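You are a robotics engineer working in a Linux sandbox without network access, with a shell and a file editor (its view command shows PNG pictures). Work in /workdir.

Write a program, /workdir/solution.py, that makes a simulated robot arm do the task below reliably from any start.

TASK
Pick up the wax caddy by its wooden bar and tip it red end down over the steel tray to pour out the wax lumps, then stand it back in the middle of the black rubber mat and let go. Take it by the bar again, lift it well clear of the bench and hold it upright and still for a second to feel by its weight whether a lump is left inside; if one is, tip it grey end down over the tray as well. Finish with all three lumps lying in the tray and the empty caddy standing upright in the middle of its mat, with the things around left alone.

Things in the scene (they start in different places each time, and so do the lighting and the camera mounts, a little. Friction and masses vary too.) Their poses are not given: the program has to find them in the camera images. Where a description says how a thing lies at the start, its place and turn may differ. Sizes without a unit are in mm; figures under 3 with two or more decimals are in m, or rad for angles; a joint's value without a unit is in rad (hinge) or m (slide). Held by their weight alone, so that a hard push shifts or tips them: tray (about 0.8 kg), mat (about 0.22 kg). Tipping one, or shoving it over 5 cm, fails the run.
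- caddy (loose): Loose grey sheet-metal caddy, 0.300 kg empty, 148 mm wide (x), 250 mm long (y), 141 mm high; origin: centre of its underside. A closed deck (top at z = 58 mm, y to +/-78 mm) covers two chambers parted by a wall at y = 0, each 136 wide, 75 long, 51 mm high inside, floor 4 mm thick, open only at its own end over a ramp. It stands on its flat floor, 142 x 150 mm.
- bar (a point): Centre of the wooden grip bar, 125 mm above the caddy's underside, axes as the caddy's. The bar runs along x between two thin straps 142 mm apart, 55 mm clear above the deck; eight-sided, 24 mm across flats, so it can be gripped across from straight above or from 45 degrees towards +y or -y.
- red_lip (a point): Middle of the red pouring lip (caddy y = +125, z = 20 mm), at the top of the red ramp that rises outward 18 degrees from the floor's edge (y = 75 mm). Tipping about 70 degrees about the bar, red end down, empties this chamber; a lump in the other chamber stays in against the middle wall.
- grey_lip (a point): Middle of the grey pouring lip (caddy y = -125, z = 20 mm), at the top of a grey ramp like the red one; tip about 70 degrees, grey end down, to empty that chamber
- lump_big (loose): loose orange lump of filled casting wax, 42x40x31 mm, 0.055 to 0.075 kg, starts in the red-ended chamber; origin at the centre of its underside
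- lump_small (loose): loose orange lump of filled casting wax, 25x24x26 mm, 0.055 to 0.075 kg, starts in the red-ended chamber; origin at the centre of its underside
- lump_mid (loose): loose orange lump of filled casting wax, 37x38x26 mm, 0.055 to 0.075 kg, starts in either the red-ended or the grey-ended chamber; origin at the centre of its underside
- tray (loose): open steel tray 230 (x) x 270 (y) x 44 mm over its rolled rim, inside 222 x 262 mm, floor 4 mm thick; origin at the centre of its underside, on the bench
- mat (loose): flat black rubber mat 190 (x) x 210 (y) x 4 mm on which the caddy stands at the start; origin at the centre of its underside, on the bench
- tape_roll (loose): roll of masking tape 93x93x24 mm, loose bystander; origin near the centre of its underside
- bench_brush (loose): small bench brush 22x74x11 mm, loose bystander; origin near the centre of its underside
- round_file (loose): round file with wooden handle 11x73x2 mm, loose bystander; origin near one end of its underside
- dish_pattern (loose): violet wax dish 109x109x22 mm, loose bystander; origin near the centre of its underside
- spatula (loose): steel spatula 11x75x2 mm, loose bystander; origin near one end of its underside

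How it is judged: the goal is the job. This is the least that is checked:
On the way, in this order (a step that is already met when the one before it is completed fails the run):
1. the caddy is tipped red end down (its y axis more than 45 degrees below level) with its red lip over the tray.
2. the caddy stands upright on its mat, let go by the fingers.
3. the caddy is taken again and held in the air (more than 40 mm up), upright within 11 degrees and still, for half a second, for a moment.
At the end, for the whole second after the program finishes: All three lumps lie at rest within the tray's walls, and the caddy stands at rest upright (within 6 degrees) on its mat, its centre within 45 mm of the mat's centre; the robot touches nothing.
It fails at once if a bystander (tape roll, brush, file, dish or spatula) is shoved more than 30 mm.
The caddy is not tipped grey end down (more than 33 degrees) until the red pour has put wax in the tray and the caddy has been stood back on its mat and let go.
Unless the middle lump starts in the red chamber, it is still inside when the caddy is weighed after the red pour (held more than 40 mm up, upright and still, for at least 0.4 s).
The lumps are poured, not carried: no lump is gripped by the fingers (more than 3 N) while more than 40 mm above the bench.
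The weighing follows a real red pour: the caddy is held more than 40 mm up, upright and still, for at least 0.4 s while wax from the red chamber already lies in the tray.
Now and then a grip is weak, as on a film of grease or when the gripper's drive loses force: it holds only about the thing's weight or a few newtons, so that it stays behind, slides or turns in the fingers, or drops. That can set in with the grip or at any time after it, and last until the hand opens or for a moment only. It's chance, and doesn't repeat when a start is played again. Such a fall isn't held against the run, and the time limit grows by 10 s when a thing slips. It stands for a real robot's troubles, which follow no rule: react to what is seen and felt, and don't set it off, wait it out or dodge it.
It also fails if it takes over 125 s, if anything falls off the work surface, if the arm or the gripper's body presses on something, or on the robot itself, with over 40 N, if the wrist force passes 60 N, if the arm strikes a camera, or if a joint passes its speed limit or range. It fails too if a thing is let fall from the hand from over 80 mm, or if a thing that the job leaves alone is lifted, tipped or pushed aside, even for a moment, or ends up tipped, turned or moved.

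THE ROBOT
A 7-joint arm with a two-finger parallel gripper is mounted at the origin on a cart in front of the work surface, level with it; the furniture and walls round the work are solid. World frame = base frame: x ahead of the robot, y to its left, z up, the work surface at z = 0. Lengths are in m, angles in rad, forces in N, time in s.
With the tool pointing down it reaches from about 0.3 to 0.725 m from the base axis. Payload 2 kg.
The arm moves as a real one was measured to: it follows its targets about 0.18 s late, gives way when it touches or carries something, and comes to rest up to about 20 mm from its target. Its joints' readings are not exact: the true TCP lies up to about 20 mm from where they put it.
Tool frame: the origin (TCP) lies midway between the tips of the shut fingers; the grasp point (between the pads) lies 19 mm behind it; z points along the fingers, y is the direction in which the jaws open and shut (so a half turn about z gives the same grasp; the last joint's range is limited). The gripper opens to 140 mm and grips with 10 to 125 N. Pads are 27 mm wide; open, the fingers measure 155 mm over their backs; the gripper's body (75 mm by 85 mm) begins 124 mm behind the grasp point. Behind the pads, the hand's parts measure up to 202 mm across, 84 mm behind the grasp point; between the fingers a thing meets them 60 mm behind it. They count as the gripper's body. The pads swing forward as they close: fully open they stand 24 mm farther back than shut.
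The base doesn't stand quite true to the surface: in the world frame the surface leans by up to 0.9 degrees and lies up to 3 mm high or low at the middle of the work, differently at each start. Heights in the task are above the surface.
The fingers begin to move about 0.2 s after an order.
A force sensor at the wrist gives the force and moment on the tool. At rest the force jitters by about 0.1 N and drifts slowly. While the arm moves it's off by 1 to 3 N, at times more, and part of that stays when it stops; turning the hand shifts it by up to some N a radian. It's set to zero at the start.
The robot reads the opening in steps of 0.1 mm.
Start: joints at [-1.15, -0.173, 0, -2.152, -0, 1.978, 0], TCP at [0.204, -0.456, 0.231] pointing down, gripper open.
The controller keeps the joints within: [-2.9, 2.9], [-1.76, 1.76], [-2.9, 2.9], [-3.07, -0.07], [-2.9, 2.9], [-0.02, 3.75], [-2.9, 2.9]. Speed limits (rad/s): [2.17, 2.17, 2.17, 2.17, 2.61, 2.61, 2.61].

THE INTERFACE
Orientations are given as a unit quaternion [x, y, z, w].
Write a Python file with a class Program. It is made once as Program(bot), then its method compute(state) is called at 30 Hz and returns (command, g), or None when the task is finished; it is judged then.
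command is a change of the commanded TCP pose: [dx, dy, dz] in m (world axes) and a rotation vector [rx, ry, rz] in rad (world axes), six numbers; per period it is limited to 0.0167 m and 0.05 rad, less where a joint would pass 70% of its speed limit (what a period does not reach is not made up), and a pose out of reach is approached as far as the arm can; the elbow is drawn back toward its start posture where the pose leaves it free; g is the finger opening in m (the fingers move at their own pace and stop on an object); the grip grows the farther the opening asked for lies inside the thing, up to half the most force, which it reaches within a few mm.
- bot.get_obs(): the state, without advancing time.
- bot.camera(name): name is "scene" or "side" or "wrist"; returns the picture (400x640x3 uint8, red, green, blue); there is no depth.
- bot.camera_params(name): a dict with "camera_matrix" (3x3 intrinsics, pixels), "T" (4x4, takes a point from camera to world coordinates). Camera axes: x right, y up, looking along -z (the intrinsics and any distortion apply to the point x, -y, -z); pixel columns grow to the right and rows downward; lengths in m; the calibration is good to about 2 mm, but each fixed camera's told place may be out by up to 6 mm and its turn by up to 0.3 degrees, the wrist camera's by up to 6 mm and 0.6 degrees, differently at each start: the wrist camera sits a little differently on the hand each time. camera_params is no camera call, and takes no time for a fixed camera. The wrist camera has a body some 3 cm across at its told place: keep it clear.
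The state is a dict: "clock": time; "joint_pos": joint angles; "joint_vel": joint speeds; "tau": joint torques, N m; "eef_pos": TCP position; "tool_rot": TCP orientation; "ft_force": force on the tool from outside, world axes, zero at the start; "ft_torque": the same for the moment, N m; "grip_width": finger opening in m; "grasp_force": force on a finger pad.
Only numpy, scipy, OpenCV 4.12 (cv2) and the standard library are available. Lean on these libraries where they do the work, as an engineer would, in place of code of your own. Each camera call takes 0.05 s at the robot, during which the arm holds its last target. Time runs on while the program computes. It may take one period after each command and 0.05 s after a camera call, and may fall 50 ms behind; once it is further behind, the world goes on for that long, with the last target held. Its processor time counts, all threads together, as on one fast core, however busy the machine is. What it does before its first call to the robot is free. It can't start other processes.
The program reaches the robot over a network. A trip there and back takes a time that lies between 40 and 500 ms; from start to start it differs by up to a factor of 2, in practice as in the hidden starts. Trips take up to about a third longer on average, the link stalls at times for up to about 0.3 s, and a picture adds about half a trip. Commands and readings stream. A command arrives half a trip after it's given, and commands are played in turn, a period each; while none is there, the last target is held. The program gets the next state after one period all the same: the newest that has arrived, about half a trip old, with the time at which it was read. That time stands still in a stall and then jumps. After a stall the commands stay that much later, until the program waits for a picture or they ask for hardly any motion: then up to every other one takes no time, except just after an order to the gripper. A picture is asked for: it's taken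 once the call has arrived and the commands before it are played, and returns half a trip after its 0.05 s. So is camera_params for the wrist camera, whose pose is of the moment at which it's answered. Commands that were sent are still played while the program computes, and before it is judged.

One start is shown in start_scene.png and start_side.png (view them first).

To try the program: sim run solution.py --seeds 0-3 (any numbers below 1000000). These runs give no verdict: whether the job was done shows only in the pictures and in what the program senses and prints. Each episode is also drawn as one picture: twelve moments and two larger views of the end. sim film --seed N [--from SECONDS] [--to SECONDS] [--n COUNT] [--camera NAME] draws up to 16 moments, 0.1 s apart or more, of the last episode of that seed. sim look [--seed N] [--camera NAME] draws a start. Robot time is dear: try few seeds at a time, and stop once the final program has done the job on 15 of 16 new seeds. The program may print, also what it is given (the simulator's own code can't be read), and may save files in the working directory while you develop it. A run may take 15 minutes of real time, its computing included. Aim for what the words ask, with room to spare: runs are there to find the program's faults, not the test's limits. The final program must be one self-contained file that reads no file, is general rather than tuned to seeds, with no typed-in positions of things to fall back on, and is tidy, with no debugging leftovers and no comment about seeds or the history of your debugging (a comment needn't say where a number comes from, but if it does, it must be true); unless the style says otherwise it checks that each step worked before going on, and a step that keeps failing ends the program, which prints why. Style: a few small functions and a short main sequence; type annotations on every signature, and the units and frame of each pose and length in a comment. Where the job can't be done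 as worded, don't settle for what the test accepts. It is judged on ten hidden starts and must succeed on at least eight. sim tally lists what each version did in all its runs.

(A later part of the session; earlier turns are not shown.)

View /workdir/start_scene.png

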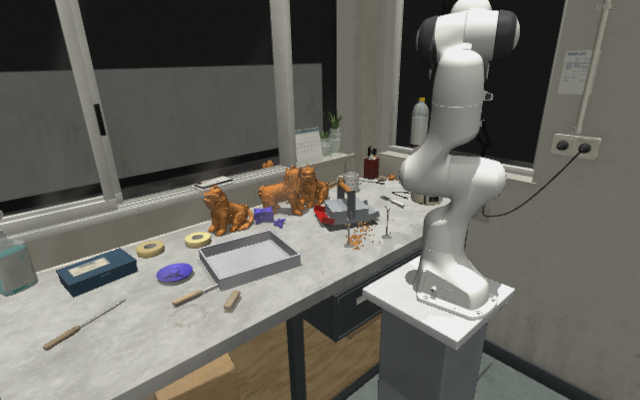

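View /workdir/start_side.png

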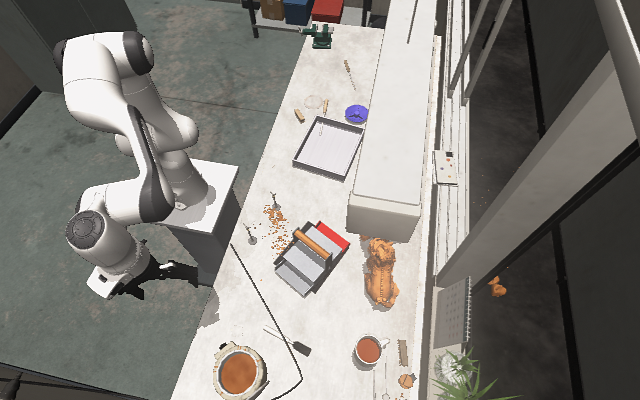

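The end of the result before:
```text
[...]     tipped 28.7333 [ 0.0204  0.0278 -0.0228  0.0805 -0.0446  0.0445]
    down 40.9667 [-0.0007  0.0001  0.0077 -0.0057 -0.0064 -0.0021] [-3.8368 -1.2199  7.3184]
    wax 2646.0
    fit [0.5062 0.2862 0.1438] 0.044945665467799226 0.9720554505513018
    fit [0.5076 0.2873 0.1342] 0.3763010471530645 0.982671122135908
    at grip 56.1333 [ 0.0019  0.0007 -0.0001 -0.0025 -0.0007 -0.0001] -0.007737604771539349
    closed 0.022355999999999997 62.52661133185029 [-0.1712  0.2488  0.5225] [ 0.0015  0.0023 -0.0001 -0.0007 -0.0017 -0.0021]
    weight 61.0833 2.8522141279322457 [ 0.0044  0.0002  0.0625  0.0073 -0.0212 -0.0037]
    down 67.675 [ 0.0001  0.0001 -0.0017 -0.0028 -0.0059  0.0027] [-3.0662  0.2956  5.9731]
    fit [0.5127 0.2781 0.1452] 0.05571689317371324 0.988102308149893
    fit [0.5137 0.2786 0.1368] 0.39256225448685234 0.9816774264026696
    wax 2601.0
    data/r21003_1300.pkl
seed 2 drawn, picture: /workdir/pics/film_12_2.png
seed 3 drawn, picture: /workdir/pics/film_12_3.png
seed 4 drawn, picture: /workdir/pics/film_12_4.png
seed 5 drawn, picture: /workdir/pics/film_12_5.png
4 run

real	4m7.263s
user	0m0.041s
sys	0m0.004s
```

View /workdir/pics/film_12_5.png

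```bash
cd /workdir; cat > pp.py <<'E'
import pickle,cv2,numpy as np,sys
P,L=pickle.load(open(sys.argv[1],'rb'))
I=[cv2.putText(p[1][...,::-1].copy(),f'{p[0]:.1f}',(5,25),0,.8,(0,255,0),2) for p in P]
I+=[I[0]*0]*(-len(I)%4)
cv2.imwrite(sys.argv[2],cv2.resize(np.vstack([np.hstack(I[i:i+4]) for i in range(0,len(I),4)]),None,fx=.78,fy=.78,interpolation=cv2.INTER_AREA))
E
cat > ll.py <<'E'
import pickle,numpy as np,sys
from scipy.spatial.transform import Rotation as Ro
np.set_printoptions(precision=3,suppress=True,linewidth=220)
P,L=pickle.load(open(sys.argv[1],'rb'));a,b,k=float(sys.argv[2]),float(sys.argv[3]),int(sys.argv[4])
for s in [s for s in L if a<=s['clock']<=b][::k]:
    R=Ro.from_quat(s['tool_rot'])
    print(f"{s['clock']:.2f} w={s['grip_width']*1e3:.1f} gf={s['grasp_force']:.1f}",s['eef_pos'],s['eef_pos']-s['target'][:3,3],'tilt %.0f'%np.degrees(np.arccos(-R.as_matrix()[2,2])),s['ft_force'],R.inv().apply(s['ft_torque']))
E
python3 pp.py data/r20977_1302.pkl a.png; python3 ll.py data/r21003_1300.pkl 14 34 8;  python3 ll.py data/r20977_1302.pkl 13.5 40 10
```

View /workdir/a.png

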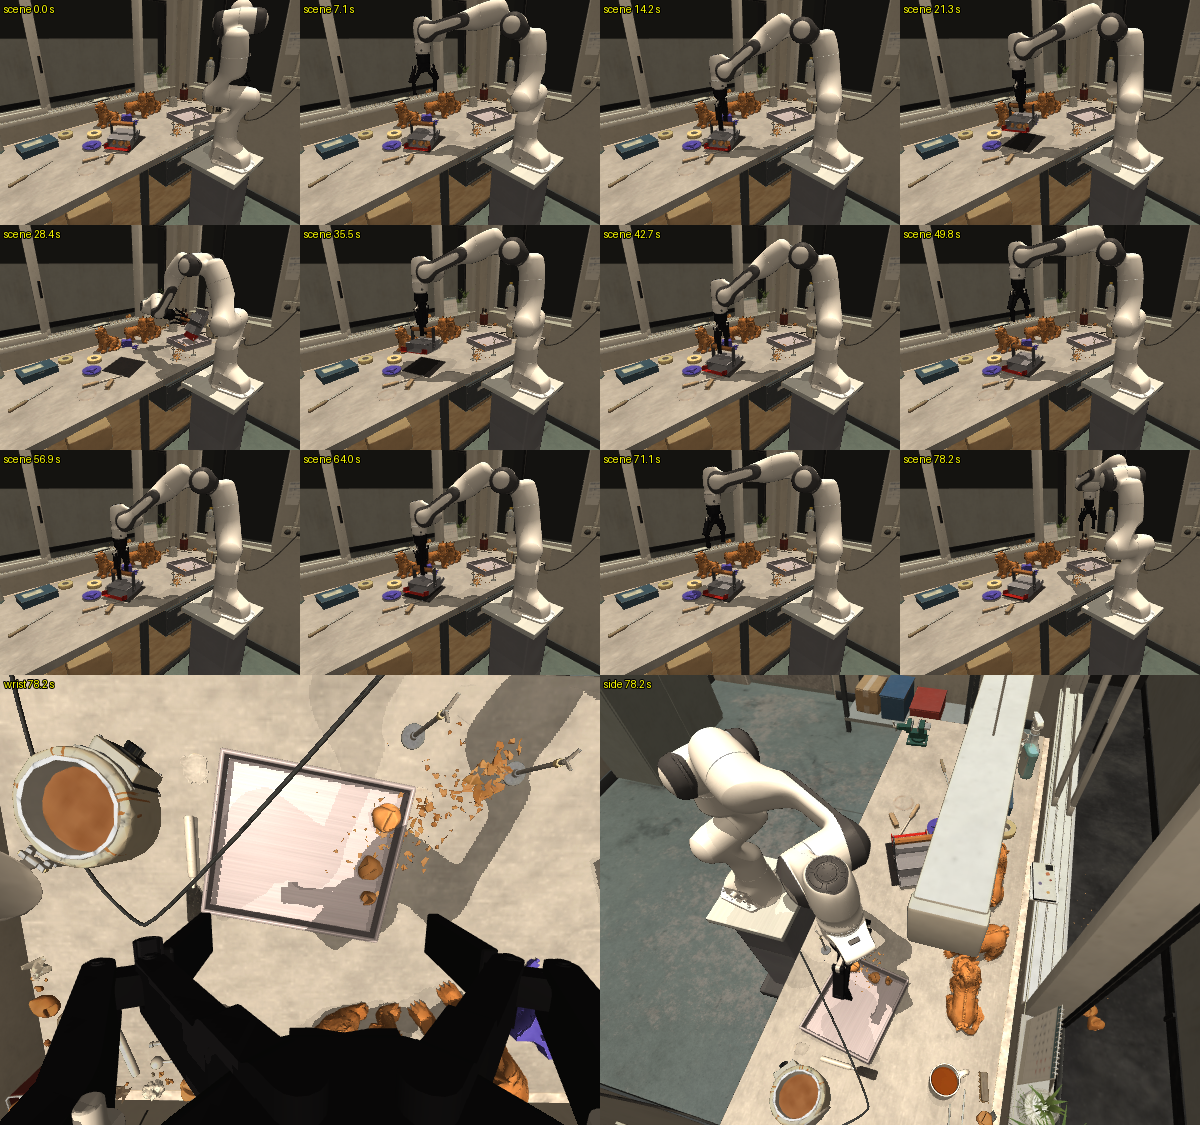

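```text
14.02 w=70.0 gf=0.0 [0.499 0.292 0.104] [-0.002 -0.003 -0.001] tilt 1 [ 0.23  -0.423  0.093] [-0.115  0.055 -0.011]
14.29 w=70.0 gf=0.0 [0.499 0.292 0.104] [-0.002 -0.003 -0.001] tilt 1 [ 0.165 -0.439 -0.037] [-0.119  0.051 -0.01 ]
14.53 w=70.0 gf=0.0 [0.499 0.292 0.104] [-0.001 -0.003 -0.001] tilt 1 [ 0.029 -0.399  0.083] [-0.111  0.047 -0.015]
14.83 w=70.0 gf=0.0 [0.499 0.291 0.104] [-0.001 -0.003 -0.001] tilt 1 [-0.118 -0.47   0.249] [-0.099  0.042 -0.013]
15.11 w=51.8 gf=0.0 [0.5   0.291 0.104] [-0.001 -0.004 -0.001] tilt 1 [-0.241 -0.352 -0.013] [-0.098  0.04  -0.021]
15.26 w=22.4 gf=62.5 [0.498 0.294 0.104] [-0.003 -0.    -0.001] tilt 1 [ 0.579  0.615 -3.745] [-0.473  0.473 -0.115]
15.62 w=22.4 gf=63.0 [0.498 0.295 0.104] [-0.003  0.    -0.001] tilt 1 [-1.172  0.586  1.497] [ 0.036 -0.105 -0.033]
15.91 w=22.4 gf=63.0 [0.498 0.295 0.104] [-0.003  0.    -0.001] tilt 1 [-1.118  0.821  1.233] [ 0.059 -0.063 -0.019]
16.10 w=22.4 gf=63.0 [0.498 0.295 0.104] [-0.003  0.    -0.007] tilt 1 [-1.111  0.807  1.339] [ 0.096 -0.046 -0.006]
16.43 w=22.4 gf=62.9 [0.497 0.295 0.104] [-0.003  0.    -0.022] tilt 1 [-1.003  0.858  1.144] [ 0.143 -0.022  0.01 ]
16.68 w=22.4 gf=62.9 [0.498 0.295 0.104] [-0.003  0.    -0.041] tilt 1 [-0.767  0.859  0.365] [0.118 0.04  0.021]
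16.96 w=22.4 gf=62.3 [0.499 0.293 0.104] [-0.002 -0.001 -0.06 ] tilt 1 [-0.052 -0.294 -4.959] [-0.198  0.046 -0.017]
17.23 w=22.4 gf=62.3 [0.503 0.293 0.116] [ 0.003 -0.002 -0.061] tilt 1 [ 0.793 -0.462 -5.486] [-0.213  0.106  0.002]
17.46 w=22.4 gf=62.3 [0.504 0.294 0.136] [ 0.003 -0.001 -0.044] tilt 1 [-0.187 -0.171 -4.712] [-0.181  0.051 -0.017]
17.74 w=22.4 gf=62.3 [0.504 0.293 0.155] [ 0.003 -0.001 -0.025] tilt 1 [ 0.447 -0.381 -5.466] [-0.191  0.029 -0.02 ]
18.02 w=22.4 gf=62.3 [0.504 0.293 0.162] [ 0.004 -0.001 -0.018] tilt 1 [ 0.418 -0.262 -4.558] [-0.194  0.049 -0.013]
18.26 w=22.4 gf=62.3 [0.504 0.293 0.163] [ 0.003 -0.001 -0.017] tilt 1 [ 0.01  -0.423 -4.905] [-0.189  0.025 -0.016]
18.57 w=22.4 gf=62.3 [0.504 0.293 0.163] [ 0.003 -0.002 -0.017] tilt 1 [ 0.117 -0.391 -4.937] [-0.177  0.028 -0.018]
18.79 w=22.4 gf=62.3 [0.504 0.293 0.163] [ 0.004 -0.002 -0.017] tilt 1 [ 0.177 -0.441 -4.941] [-0.181  0.026 -0.022]
19.10 w=22.4 gf=62.3 [0.504 0.293 0.163] [ 0.004 -0.002 -0.017] tilt 1 [ 0.05  -0.455 -4.958] [-0.181  0.025 -0.013]
19.96 w=22.4 gf=62.3 [0.504 0.293 0.163] [ 0.004 -0.002 -0.022] tilt 1 [ 0.02  -0.484 -4.865] [-0.18   0.031 -0.016]
20.22 w=22.4 gf=62.3 [0.504 0.293 0.163] [ 0.004 -0.002 -0.047] tilt 1 [ 0.195 -0.393 -4.768] [-0.183  0.024 -0.015]
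20.47 w=22.4 gf=62.3 [0.504 0.293 0.164] [ 0.003 -0.002 -0.061] tilt 1 [ 0.145 -0.136 -5.374] [-0.182  0.049 -0.008]
20.72 w=22.4 gf=62.3 [0.504 0.293 0.182] [ 0.004  0.009 -0.043] tilt 1 [-0.248 -1.767 -5.641] [-0.191  0.024 -0.029]
20.98 w=22.4 gf=62.3 [0.505 0.293 0.207] [ 0.006  0.042 -0.018] tilt 1 [ 0.49  -0.617 -3.402] [-0.148  0.012 -0.018]
21.28 w=22.4 gf=62.3 [0.507 0.288 0.21 ] [ 0.009  0.088 -0.015] tilt 1 [ 0.344  0.365 -4.441] [-0.052  0.056 -0.02 ]
21.54 w=22.4 gf=62.3 [0.511 0.265 0.21 ] [ 0.016  0.133 -0.015] tilt 1 [-0.415  0.574 -4.865] [-0.026  0.182 -0.007]
21.80 w=22.4 gf=62.3 [0.51  0.218 0.211] [ 0.017  0.163 -0.014] tilt 1 [ 1.217  0.896 -4.085] [-0.071  0.15  -0.008]
22.07 w=22.4 gf=62.4 [0.505 0.151 0.213] [ 0.015  0.178 -0.012] tilt 1 [ 1.129  0.16  -5.265] [-0.102  0.148 -0.005]
22.36 w=22.4 gf=62.3 [0.499 0.071 0.214] [ 0.012  0.18  -0.011] tilt 1 [-0.194  1.596 -3.748] [-0.143  0.157 -0.004]
22.62 w=22.4 gf=62.3 [ 0.493 -0.013  0.214] [ 0.008  0.171 -0.011] tilt 1 [-0.408 -0.734 -3.965] [-0.189  0.147 -0.003]
22.89 w=22.4 gf=62.3 [ 0.484 -0.093  0.214] [ 0.001  0.155 -0.011] tilt 2 [-0.859  0.617 -4.913] [-0.255  0.15   0.001]
23.13 w=22.4 gf=62.3 [ 0.472 -0.157  0.215] [-0.009  0.137 -0.01 ] tilt 1 [-1.774 -0.686 -5.293] [-0.225  0.056 -0.002]
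23.32 w=22.4 gf=62.3 [ 0.468 -0.208  0.216] [-0.012  0.114 -0.009] tilt 1 [-1.12  -0.405 -5.047] [-0.281  0.074 -0.006]
23.67 w=22.4 gf=62.3 [ 0.468 -0.279  0.214] [-0.012  0.049 -0.011] tilt 1 [-1.483 -0.474 -6.513] [-0.237  0.08  -0.003]
23.95 w=22.4 gf=62.3 [ 0.471 -0.317  0.213] [-0.009  0.012 -0.012] tilt 1 [-1.006 -1.169 -4.659] [-0.239  0.087  0.006]
24.21 w=22.4 gf=62.3 [ 0.473 -0.33   0.212] [-0.007 -0.001 -0.013] tilt 1 [-0.273 -0.824 -4.791] [-0.225  0.051  0.008]
24.46 w=22.4 gf=62.3 [ 0.476 -0.327  0.211] [-0.003  0.004 -0.012] tilt 1 [-0.004  0.209 -5.213] [-0.101 -0.005 -0.013]
24.75 w=22.4 gf=62.3 [ 0.477 -0.326  0.211] [-0.001  0.007 -0.012] tilt 3 [-0.026 -0.363 -5.168] [-0.002  0.059 -0.001]
25.01 w=22.4 gf=62.3 [ 0.477 -0.327  0.212] [-0.     0.008 -0.009] tilt 6 [-0.125 -0.097 -4.623] [0.29  0.102 0.007]
25.27 w=22.4 gf=62.3 [ 0.477 -0.33   0.212] [ 0.     0.008 -0.008] tilt 11 [ 0.263 -0.155 -4.545] [0.643 0.133 0.009]
25.51 w=22.4 gf=62.3 [ 0.475 -0.333  0.21 ] [ 0.     0.008 -0.009] tilt 17 [ 0.14  -0.275 -4.812] [1.027 0.184 0.022]
25.82 w=22.4 gf=62.4 [ 0.475 -0.335  0.209] [ 0.001  0.009 -0.009] tilt 25 [-0.059 -0.156 -4.883] [1.59  0.143 0.029]
26.07 w=22.4 gf=62.4 [ 0.477 -0.336  0.207] [ 0.004  0.01  -0.009] tilt 31 [-0.449  0.201 -4.068] [2.049 0.051 0.026]
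26.32 w=22.4 gf=62.5 [ 0.477 -0.338  0.203] [ 0.005  0.011 -0.012] tilt 38 [ 0.131  0.466 -4.565] [2.473 0.047 0.034]
26.57 w=22.4 gf=62.4 [ 0.476 -0.34   0.2  ] [ 0.004  0.011 -0.014] tilt 45 [ 0.602  0.035 -5.586] [2.915 0.145 0.045]
26.88 w=22.4 gf=63.6 [ 0.478 -0.335  0.196] [ 0.007  0.018 -0.017] tilt 52 [ 1.319  3.344 -2.574] [3.388 0.17  0.168]
27.15 w=22.4 gf=66.7 [ 0.481 -0.333  0.194] [ 0.011  0.021 -0.018] tilt 58 [ 4.732  6.939 -0.704] [4.287 0.184 0.3  ]
27.40 w=22.4 gf=67.6 [ 0.484 -0.327  0.191] [ 0.014  0.028 -0.021] tilt 62 [ 5.256  9.643 -1.003] [ 4.715 -0.027  0.312]
27.65 w=22.4 gf=75.5 [ 0.487 -0.331  0.192] [ 0.017  0.025 -0.02 ] tilt 66 [6.912 8.956 1.434] [4.356 0.655 0.45 ]
27.95 w=22.4 gf=75.6 [ 0.489 -0.328  0.19 ] [ 0.019  0.027 -0.022] tilt 68 [ 6.847 11.054  0.188] [4.575 0.208 0.378]
28.23 w=22.4 gf=76.0 [ 0.49  -0.328  0.189] [ 0.02   0.028 -0.023] tilt 69 [ 6.807 12.09   0.172] [4.739 0.033 0.381]
28.49 w=22.4 gf=76.7 [ 0.49  -0.328  0.189] [ 0.02   0.028 -0.023] tilt 69 [ 6.243 12.705 -1.288] [ 5.327 -0.223  0.455]
28.70 w=22.4 gf=77.0 [ 0.49  -0.327  0.189] [ 0.02   0.028 -0.023] tilt 70 [ 5.767 13.066 -1.798] [ 5.678 -0.377  0.495]
29.72 w=22.4 gf=77.4 [ 0.49  -0.328  0.192] [ 0.02   0.027 -0.021] tilt 71 [ 6.93  11.915 -3.128] [5.978 0.237 0.643]
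29.98 w=22.4 gf=77.4 [ 0.49  -0.328  0.192] [ 0.019  0.025 -0.021] tilt 71 [ 6.862 11.813 -3.112] [5.978 0.231 0.637]
30.25 w=22.4 gf=76.9 [ 0.49  -0.328  0.192] [ 0.018  0.021 -0.023] tilt 70 [ 6.57  11.747 -2.395] [5.58  0.092 0.547]
30.53 w=22.4 gf=74.7 [ 0.489 -0.331  0.193] [ 0.016  0.014 -0.023] tilt 68 [ 3.872  7.757 -3.228] [ 4.765 -0.241  0.344]
30.81 w=22.4 gf=71.5 [ 0.487 -0.343  0.201] [ 0.011 -0.002 -0.018] tilt 62 [ 1.879  1.184 -2.369] [3.232 0.221 0.141]
31.05 w=22.4 gf=70.8 [ 0.48  -0.35   0.207] [ 0.004 -0.013 -0.014] tilt 54 [ 0.084 -0.1   -3.126] [ 2.664 -0.005  0.063]
31.32 w=22.4 gf=70.6 [ 0.479 -0.344  0.21 ] [ 0.001 -0.012 -0.012] tilt 41 [ 1.249 -0.041 -2.725] [2.181 0.066 0.046]
31.58 w=22.4 gf=70.2 [ 0.475 -0.339  0.212] [-0.005 -0.009 -0.013] tilt 28 [-0.448 -0.69  -3.239] [1.495 0.133 0.032]
31.88 w=22.4 gf=70.0 [ 0.47  -0.332  0.212] [-0.01  -0.004 -0.013] tilt 15 [-0.341 -0.069 -2.643] [0.804 0.083 0.028]
32.13 w=22.4 gf=69.9 [ 0.474 -0.331  0.214] [-0.006 -0.006 -0.011] tilt 7 [-0.05  -0.964 -3.266] [0.325 0.059 0.001]
32.42 w=22.4 gf=69.8 [ 0.475 -0.331  0.217] [-0.007 -0.029 -0.008] tilt 2 [-0.392 -0.634 -2.986] [-0.003 -0.007 -0.003]
32.68 w=22.4 gf=69.7 [ 0.476 -0.331  0.216] [-0.008 -0.071 -0.009] tilt 1 [-0.435 -0.679 -2.693] [-0.16   0.001  0.003]
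32.94 w=22.4 gf=69.7 [ 0.484 -0.316  0.215] [-0.004 -0.117 -0.01 ] tilt 1 [ 0.152 -0.661 -3.313] [-0.148  0.014  0.001]
33.19 w=22.4 gf=69.7 [ 0.493 -0.284  0.213] [ 0.001 -0.159 -0.012] tilt 0 [ 1.062 -1.514 -3.97 ] [-0.206  0.136  0.007]
33.48 w=22.4 gf=69.7 [ 0.498 -0.222  0.215] [ 0.001 -0.178 -0.01 ] tilt 1 [-0.751 -1.131 -2.643] [-0.22   0.116  0.006]
33.70 w=22.4 gf=69.7 [ 0.5   -0.159  0.217] [-0.002 -0.198 -0.008] tilt 1 [ 1.225 -0.69  -2.848] [-0.184  0.112 -0.003]
33.94 w=22.4 gf=69.7 [ 0.501 -0.087  0.217] [-0.005 -0.204 -0.008] tilt 1 [-0.214 -1.663 -2.54 ] [-0.157  0.096 -0.012]
13.51 w=70.0 gf=0.0 [0.535 0.105 0.117] [-0.001 -0.004 -0.001] tilt 0 [-0.157 -0.198  0.081] [ 0.048  0.02  -0.   ]
13.83 w=70.0 gf=0.0 [0.535 0.105 0.117] [-0.001 -0.004 -0.001] tilt 0 [-0.119 -0.251  0.135] [0.048 0.016 0.003]
14.17 w=43.5 gf=0.0 [0.535 0.105 0.117] [-0.001 -0.004 -0.001] tilt 0 [-0.013 -0.293 -0.067] [0.043 0.013 0.001]
14.49 w=21.3 gf=62.7 [0.535 0.104 0.117] [-0.001 -0.005 -0.001] tilt 0 [-1.8   -0.918  2.264] [-0.273 -0.216 -0.071]
14.83 w=21.3 gf=62.7 [0.535 0.104 0.117] [-0.001 -0.005 -0.001] tilt 0 [-1.926 -0.854  2.343] [-0.271 -0.253 -0.088]
15.18 w=21.3 gf=62.7 [0.535 0.104 0.117] [-0.001 -0.005 -0.001] tilt 0 [-1.922 -0.767  2.419] [-0.268 -0.268 -0.087]
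15.47 w=21.3 gf=62.7 [0.535 0.104 0.117] [-0.001 -0.005 -0.013] tilt 0 [-1.956 -0.801  2.616] [-0.262 -0.282 -0.084]
15.82 w=21.3 gf=62.1 [0.535 0.104 0.118] [-0.001 -0.004 -0.035] tilt 0 [ 0.323  0.354 -3.595] [0.364 0.089 0.038]
16.18 w=21.3 gf=61.9 [0.538 0.105 0.128] [ 0.002 -0.004 -0.049] tilt 1 [-0.06   0.126 -5.387] [ 0.033  0.07  -0.006]
16.51 w=21.3 gf=61.9 [0.538 0.105 0.153] [ 0.002 -0.004 -0.038] tilt 1 [ 0.34  -0.677 -4.657] [ 0.031  0.049 -0.006]
16.79 w=21.3 gf=61.9 [0.539 0.105 0.17 ] [ 0.002 -0.004 -0.023] tilt 1 [-0.235 -0.487 -4.934] [ 0.02   0.037 -0.008]
17.18 w=21.3 gf=61.9 [0.539 0.105 0.176] [ 0.003 -0.004 -0.017] tilt 1 [-0.122 -0.258 -5.25 ] [0.019 0.035 0.001]
17.51 w=21.3 gf=61.9 [0.539 0.105 0.176] [ 0.003 -0.004 -0.017] tilt 1 [ 0.083 -0.143 -5.342] [ 0.022  0.046 -0.001]
17.84 w=21.3 gf=61.9 [0.539 0.105 0.176] [ 0.003 -0.004 -0.017] tilt 1 [ 0.031 -0.06  -5.309] [0.022 0.041 0.003]
18.18 w=21.3 gf=61.9 [0.539 0.105 0.176] [ 0.003 -0.004 -0.017] tilt 1 [ 0.039 -0.12  -5.332] [ 0.019  0.043 -0.003]
18.89 w=21.3 gf=61.9 [0.539 0.105 0.176] [ 0.003 -0.004 -0.032] tilt 1 [ 0.006 -0.041 -5.196] [ 0.022  0.043 -0.004]
19.22 w=21.3 gf=61.9 [0.538 0.105 0.181] [ 0.002 -0.004 -0.044] tilt 1 [-0.046 -0.263 -5.411] [-0.009  0.03  -0.001]
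19.55 w=21.3 gf=61.9 [0.539 0.105 0.199] [ 0.003  0.027 -0.026] tilt 1 [ 0.098  0.029 -5.407] [0.014 0.035 0.004]
19.89 w=21.3 gf=61.9 [0.54  0.1   0.209] [ 0.006  0.096 -0.016] tilt 1 [-0.862  1.276 -5.097] [ 0.133 -0.107  0.015]
20.22 w=21.3 gf=61.9 [0.543 0.056 0.21 ] [ 0.012  0.146 -0.015] tilt 1 [ 0.879  1.631 -6.096] [ 0.183 -0.038  0.014]
20.52 w=21.3 gf=61.9 [ 0.543 -0.026  0.211] [ 0.014  0.151 -0.014] tilt 1 [-0.849  0.491 -6.117] [0.036 0.11  0.004]
20.84 w=21.3 gf=61.9 [ 0.531 -0.118  0.211] [ 0.003  0.114 -0.014] tilt 1 [-0.754 -0.568 -5.179] [-0.118  0.056  0.004]
21.22 w=21.3 gf=61.9 [ 0.522 -0.206  0.214] [-0.006  0.035 -0.011] tilt 1 [-1.608  0.754 -4.744] [-0.205  0.073 -0.011]
21.55 w=21.3 gf=61.9 [ 0.523 -0.243  0.211] [-0.005 -0.001 -0.013] tilt 1 [ 0.195 -0.786 -5.369] [-0.199  0.118 -0.011]
21.88 w=21.3 gf=61.9 [ 0.526 -0.241  0.211] [-0.001  0.003 -0.013] tilt 1 [ 0.289 -1.176 -4.501] [-0.027  0.07  -0.002]
22.22 w=21.3 gf=61.9 [ 0.527 -0.24   0.211] [ 0.     0.007 -0.012] tilt 3 [ 0.264 -0.112 -4.782] [0.104 0.107 0.012]
22.55 w=21.3 gf=61.9 [ 0.528 -0.243  0.212] [ 0.001  0.007 -0.009] tilt 8 [ 0.39  -0.183 -5.035] [0.535 0.221 0.024]
22.88 w=21.3 gf=61.9 [ 0.525 -0.246  0.21 ] [-0.001  0.007 -0.01 ] tilt 15 [-0.155  0.147 -4.927] [1.031 0.24  0.031]
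23.23 w=21.3 gf=62.0 [ 0.525 -0.248  0.209] [-0.001  0.009 -0.009] tilt 24 [ 0.62  -0.214 -4.73 ] [1.69  0.221 0.056]
23.54 w=21.3 gf=62.0 [ 0.528 -0.249  0.206] [ 0.003  0.011 -0.01 ] tilt 33 [ 0.366  0.39  -4.651] [2.266 0.194 0.061]
23.88 w=21.3 gf=62.1 [ 0.527 -0.252  0.201] [ 0.003  0.012 -0.014] tilt 42 [ 0.196  0.068 -4.599] [2.685 0.098 0.074]
24.23 w=21.3 gf=62.8 [ 0.525 -0.255  0.196] [ 0.001  0.011 -0.018] tilt 51 [ 0.42  -0.363 -3.502] [2.983 0.104 0.152]
24.56 w=21.3 gf=63.1 [ 0.522 -0.257  0.193] [-0.001  0.011 -0.02 ] tilt 59 [ 0.529 -0.647 -3.706] [3.296 0.1   0.099]
24.86 w=21.3 gf=63.3 [ 0.519 -0.261  0.191] [-0.004  0.008 -0.021] tilt 65 [-0.013 -0.056 -3.664] [3.362 0.072 0.077]
25.21 w=21.3 gf=63.4 [ 0.52  -0.264  0.19 ] [-0.003  0.006 -0.023] tilt 69 [ 0.162  0.232 -4.197] [3.485 0.084 0.082]
25.52 w=21.3 gf=63.4 [ 0.52  -0.265  0.188] [-0.003  0.004 -0.024] tilt 71 [-0.32  -0.017 -3.704] [3.539 0.084 0.086]
25.89 w=21.3 gf=63.4 [ 0.521 -0.266  0.191] [-0.002  0.003 -0.021] tilt 72 [ 0.246 -0.114 -3.924] [3.539 0.065 0.086]
26.21 w=21.3 gf=63.4 [ 0.522 -0.267  0.194] [-0.001  0.002 -0.018] tilt 72 [ 0.058 -0.122 -3.675] [3.55  0.07  0.085]
26.55 w=21.3 gf=63.4 [ 0.522 -0.268  0.196] [-0.001  0.002 -0.016] tilt 73 [-0.157 -0.457 -4.213] [3.567 0.058 0.089]
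26.85 w=21.3 gf=63.4 [ 0.522 -0.268  0.198] [-0.001  0.001 -0.015] tilt 73 [-0.155 -0.534 -3.626] [3.574 0.052 0.094]
27.20 w=21.3 gf=63.4 [ 0.522 -0.269  0.199] [-0.001  0.001 -0.013] tilt 73 [-0.019 -0.265 -4.127] [3.573 0.052 0.09 ]
27.56 w=21.3 gf=63.4 [ 0.522 -0.269  0.2  ] [-0.001  0.001 -0.012] tilt 74 [-0.219 -0.5   -3.926] [3.587 0.045 0.089]
27.89 w=21.3 gf=63.4 [ 0.521 -0.269  0.201] [-0.002  0.001 -0.011] tilt 74 [-0.005 -0.183 -3.582] [3.582 0.044 0.086]
28.71 w=21.3 gf=63.4 [ 0.52  -0.268  0.202] [-0.003  0.    -0.011] tilt 74 [ 0.246 -0.227 -3.747] [3.592 0.03  0.079]
29.04 w=21.3 gf=63.4 [ 0.52  -0.268  0.2  ] [-0.003 -0.003 -0.014] tilt 73 [-0.026 -0.489 -3.813] [ 3.558 -0.008  0.082]
29.38 w=21.3 gf=63.4 [ 0.526 -0.263  0.197] [ 0.001 -0.003 -0.019] tilt 68 [ 0.41  -0.173 -4.154] [ 3.493 -0.008  0.088]
29.73 w=21.3 gf=63.3 [ 0.53  -0.259  0.204] [ 0.005 -0.005 -0.015] tilt 55 [ 0.056  0.738 -3.564] [3.054 0.056 0.08 ]
30.07 w=21.3 gf=63.2 [ 0.529 -0.256  0.209] [ 0.002 -0.007 -0.013] tilt 40 [ 0.973 -0.198 -4.176] [2.353 0.113 0.067]
30.40 w=21.3 gf=63.1 [ 0.522 -0.25   0.209] [-0.006 -0.006 -0.014] tilt 24 [ 0.089 -0.086 -3.87 ] [1.483 0.133 0.049]
30.63 w=21.3 gf=63.1 [ 0.519 -0.247  0.211] [-0.009 -0.005 -0.014] tilt 15 [-0.723 -0.536 -3.428] [0.863 0.111 0.036]
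31.06 w=21.3 gf=63.0 [ 0.523 -0.247  0.215] [-0.005 -0.01  -0.01 ] tilt 5 [-0.024 -0.869 -3.554] [0.114 0.06  0.001]
31.38 w=21.3 gf=63.0 [ 0.525 -0.242  0.214] [-0.004 -0.052 -0.011] tilt 2 [ 0.148 -0.159 -3.503] [ 0.075  0.046 -0.001]
31.73 w=21.3 gf=63.0 [ 0.527 -0.238  0.214] [-0.004 -0.132 -0.011] tilt 1 [-0.331 -1.286 -3.208] [-0.226  0.032 -0.018]
32.07 w=21.3 gf=63.0 [ 0.54  -0.183  0.212] [ 0.008 -0.173 -0.013] tilt 0 [ 0.154 -1.196 -4.112] [-0.177  0.192  0.   ]
32.40 w=21.3 gf=63.0 [ 0.543 -0.086  0.214] [ 0.009 -0.155 -0.011] tilt 0 [ 0.282  0.166 -3.877] [-0.024  0.155 -0.   ]
32.73 w=21.3 gf=63.0 [0.539 0.01  0.215] [ 0.005 -0.096 -0.01 ] tilt 0 [-0.665  0.115 -3.322] [0.09  0.089 0.004]
33.07 w=21.3 gf=63.0 [0.533 0.082 0.215] [-0.001 -0.025  0.004] tilt 0 [-0.751 -0.007 -4.263] [0.188 0.024 0.004]
33.40 w=21.3 gf=63.0 [0.529 0.107 0.215] [-0.005 -0.     0.044] tilt 0 [-0.259  0.428 -3.77 ] [0.139 0.044 0.006]
33.72 w=21.3 gf=63.0 [0.529 0.106 0.204] [-0.005 -0.001  0.06 ] tilt 1 [-0.517 -0.697 -2.692] [ 0.091  0.127 -0.004]
34.02 w=21.3 gf=63.0 [0.529 0.106 0.165] [-0.005 -0.001  0.022] tilt 1 [-0.461 -0.158 -4.166] [0.095 0.169 0.003]
34.40 w=21.3 gf=63.0 [0.528 0.107 0.135] [-0.006  0.    -0.008] tilt 2 [ 0.001  0.173 -4.163] [0.105 0.182 0.001]
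34.73 w=21.3 gf=63.0 [0.528 0.107 0.135] [-0.008  0.    -0.01 ] tilt 2 [ 0.209 -0.014 -3.792] [ 0.116  0.188 -0.004]
35.07 w=21.3 gf=63.0 [0.528 0.107 0.135] [-0.011  0.    -0.016] tilt 2 [-0.015 -0.032 -3.901] [0.118 0.179 0.   ]
35.40 w=21.3 gf=63.0 [0.533 0.107 0.136] [-0.006  0.    -0.014] tilt 1 [-0.279  0.372 -3.458] [ 0.116  0.17  -0.001]
35.72 w=21.3 gf=63.0 [0.536 0.108 0.138] [-0.004  0.001 -0.012] tilt 0 [ 0.293 -0.134 -3.879] [ 0.077  0.107 -0.005]
36.06 w=21.3 gf=63.0 [0.536 0.108 0.138] [-0.004  0.001 -0.011] tilt 0 [ 0.297  0.024 -3.764] [ 0.077  0.109 -0.004]
36.40 w=21.3 gf=63.0 [0.536 0.108 0.138] [-0.004  0.001 -0.005] tilt 0 [ 0.162  0.024 -3.879] [ 0.073  0.11  -0.003]
36.73 w=21.3 gf=63.0 [0.536 0.108 0.138] [-0.004  0.001  0.002] tilt 0 [ 0.09  -0.03  -3.758] [ 0.067  0.101 -0.002]
37.07 w=21.3 gf=63.0 [0.535 0.107 0.135] [-0.004  0.     0.005] tilt 0 [ 0.509  0.287 -3.691] [0.062 0.093 0.002]
37.40 w=21.3 gf=63.0 [0.534 0.107 0.13 ] [-0.006  0.     0.007] tilt 0 [-0.07   0.485 -3.526] [ 0.05   0.084 -0.002]
37.59 w=21.3 gf=63.0 [0.533 0.107 0.126] [-0.006  0.     0.01 ] tilt 0 [ 0.196 -0.444 -3.107] [ 0.055  0.085 -0.001]
38.03 w=21.3 gf=63.2 [0.534 0.107 0.119] [-0.005 -0.     0.008] tilt 0 [-0.278 -0.234 -0.73 ] [-0.172 -0.168  0.008]
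38.39 w=21.3 gf=63.5 [0.535 0.107 0.118] [-0.005 -0.     0.007] tilt 0 [-0.018 -0.077  2.664] [-0.402 -0.314 -0.033]
38.73 w=21.3 gf=63.6 [0.535 0.107 0.118] [-0.005  0.     0.007] tilt 0 [-0.239 -0.019  4.116] [-0.538 -0.389 -0.02 ]
39.06 w=29.1 gf=0.0 [0.535 0.107 0.118] [-0.005  0.     0.007] tilt 0 [-0.351 -0.405  0.589] [0.079 0.002 0.011]
39.38 w=70.0 gf=0.0 [0.536 0.107 0.112] [-0.004  0.     0.001] tilt 1 [-0.051 -0.478  0.032] [ 0.022  0.006 -0.   ]
39.73 w=70.0 gf=0.0 [0.536 0.107 0.112] [-0.004  0.    -0.026] tilt 1 [-0.023 -0.49  -0.185] [ 0.02   0.011 -0.002]
```

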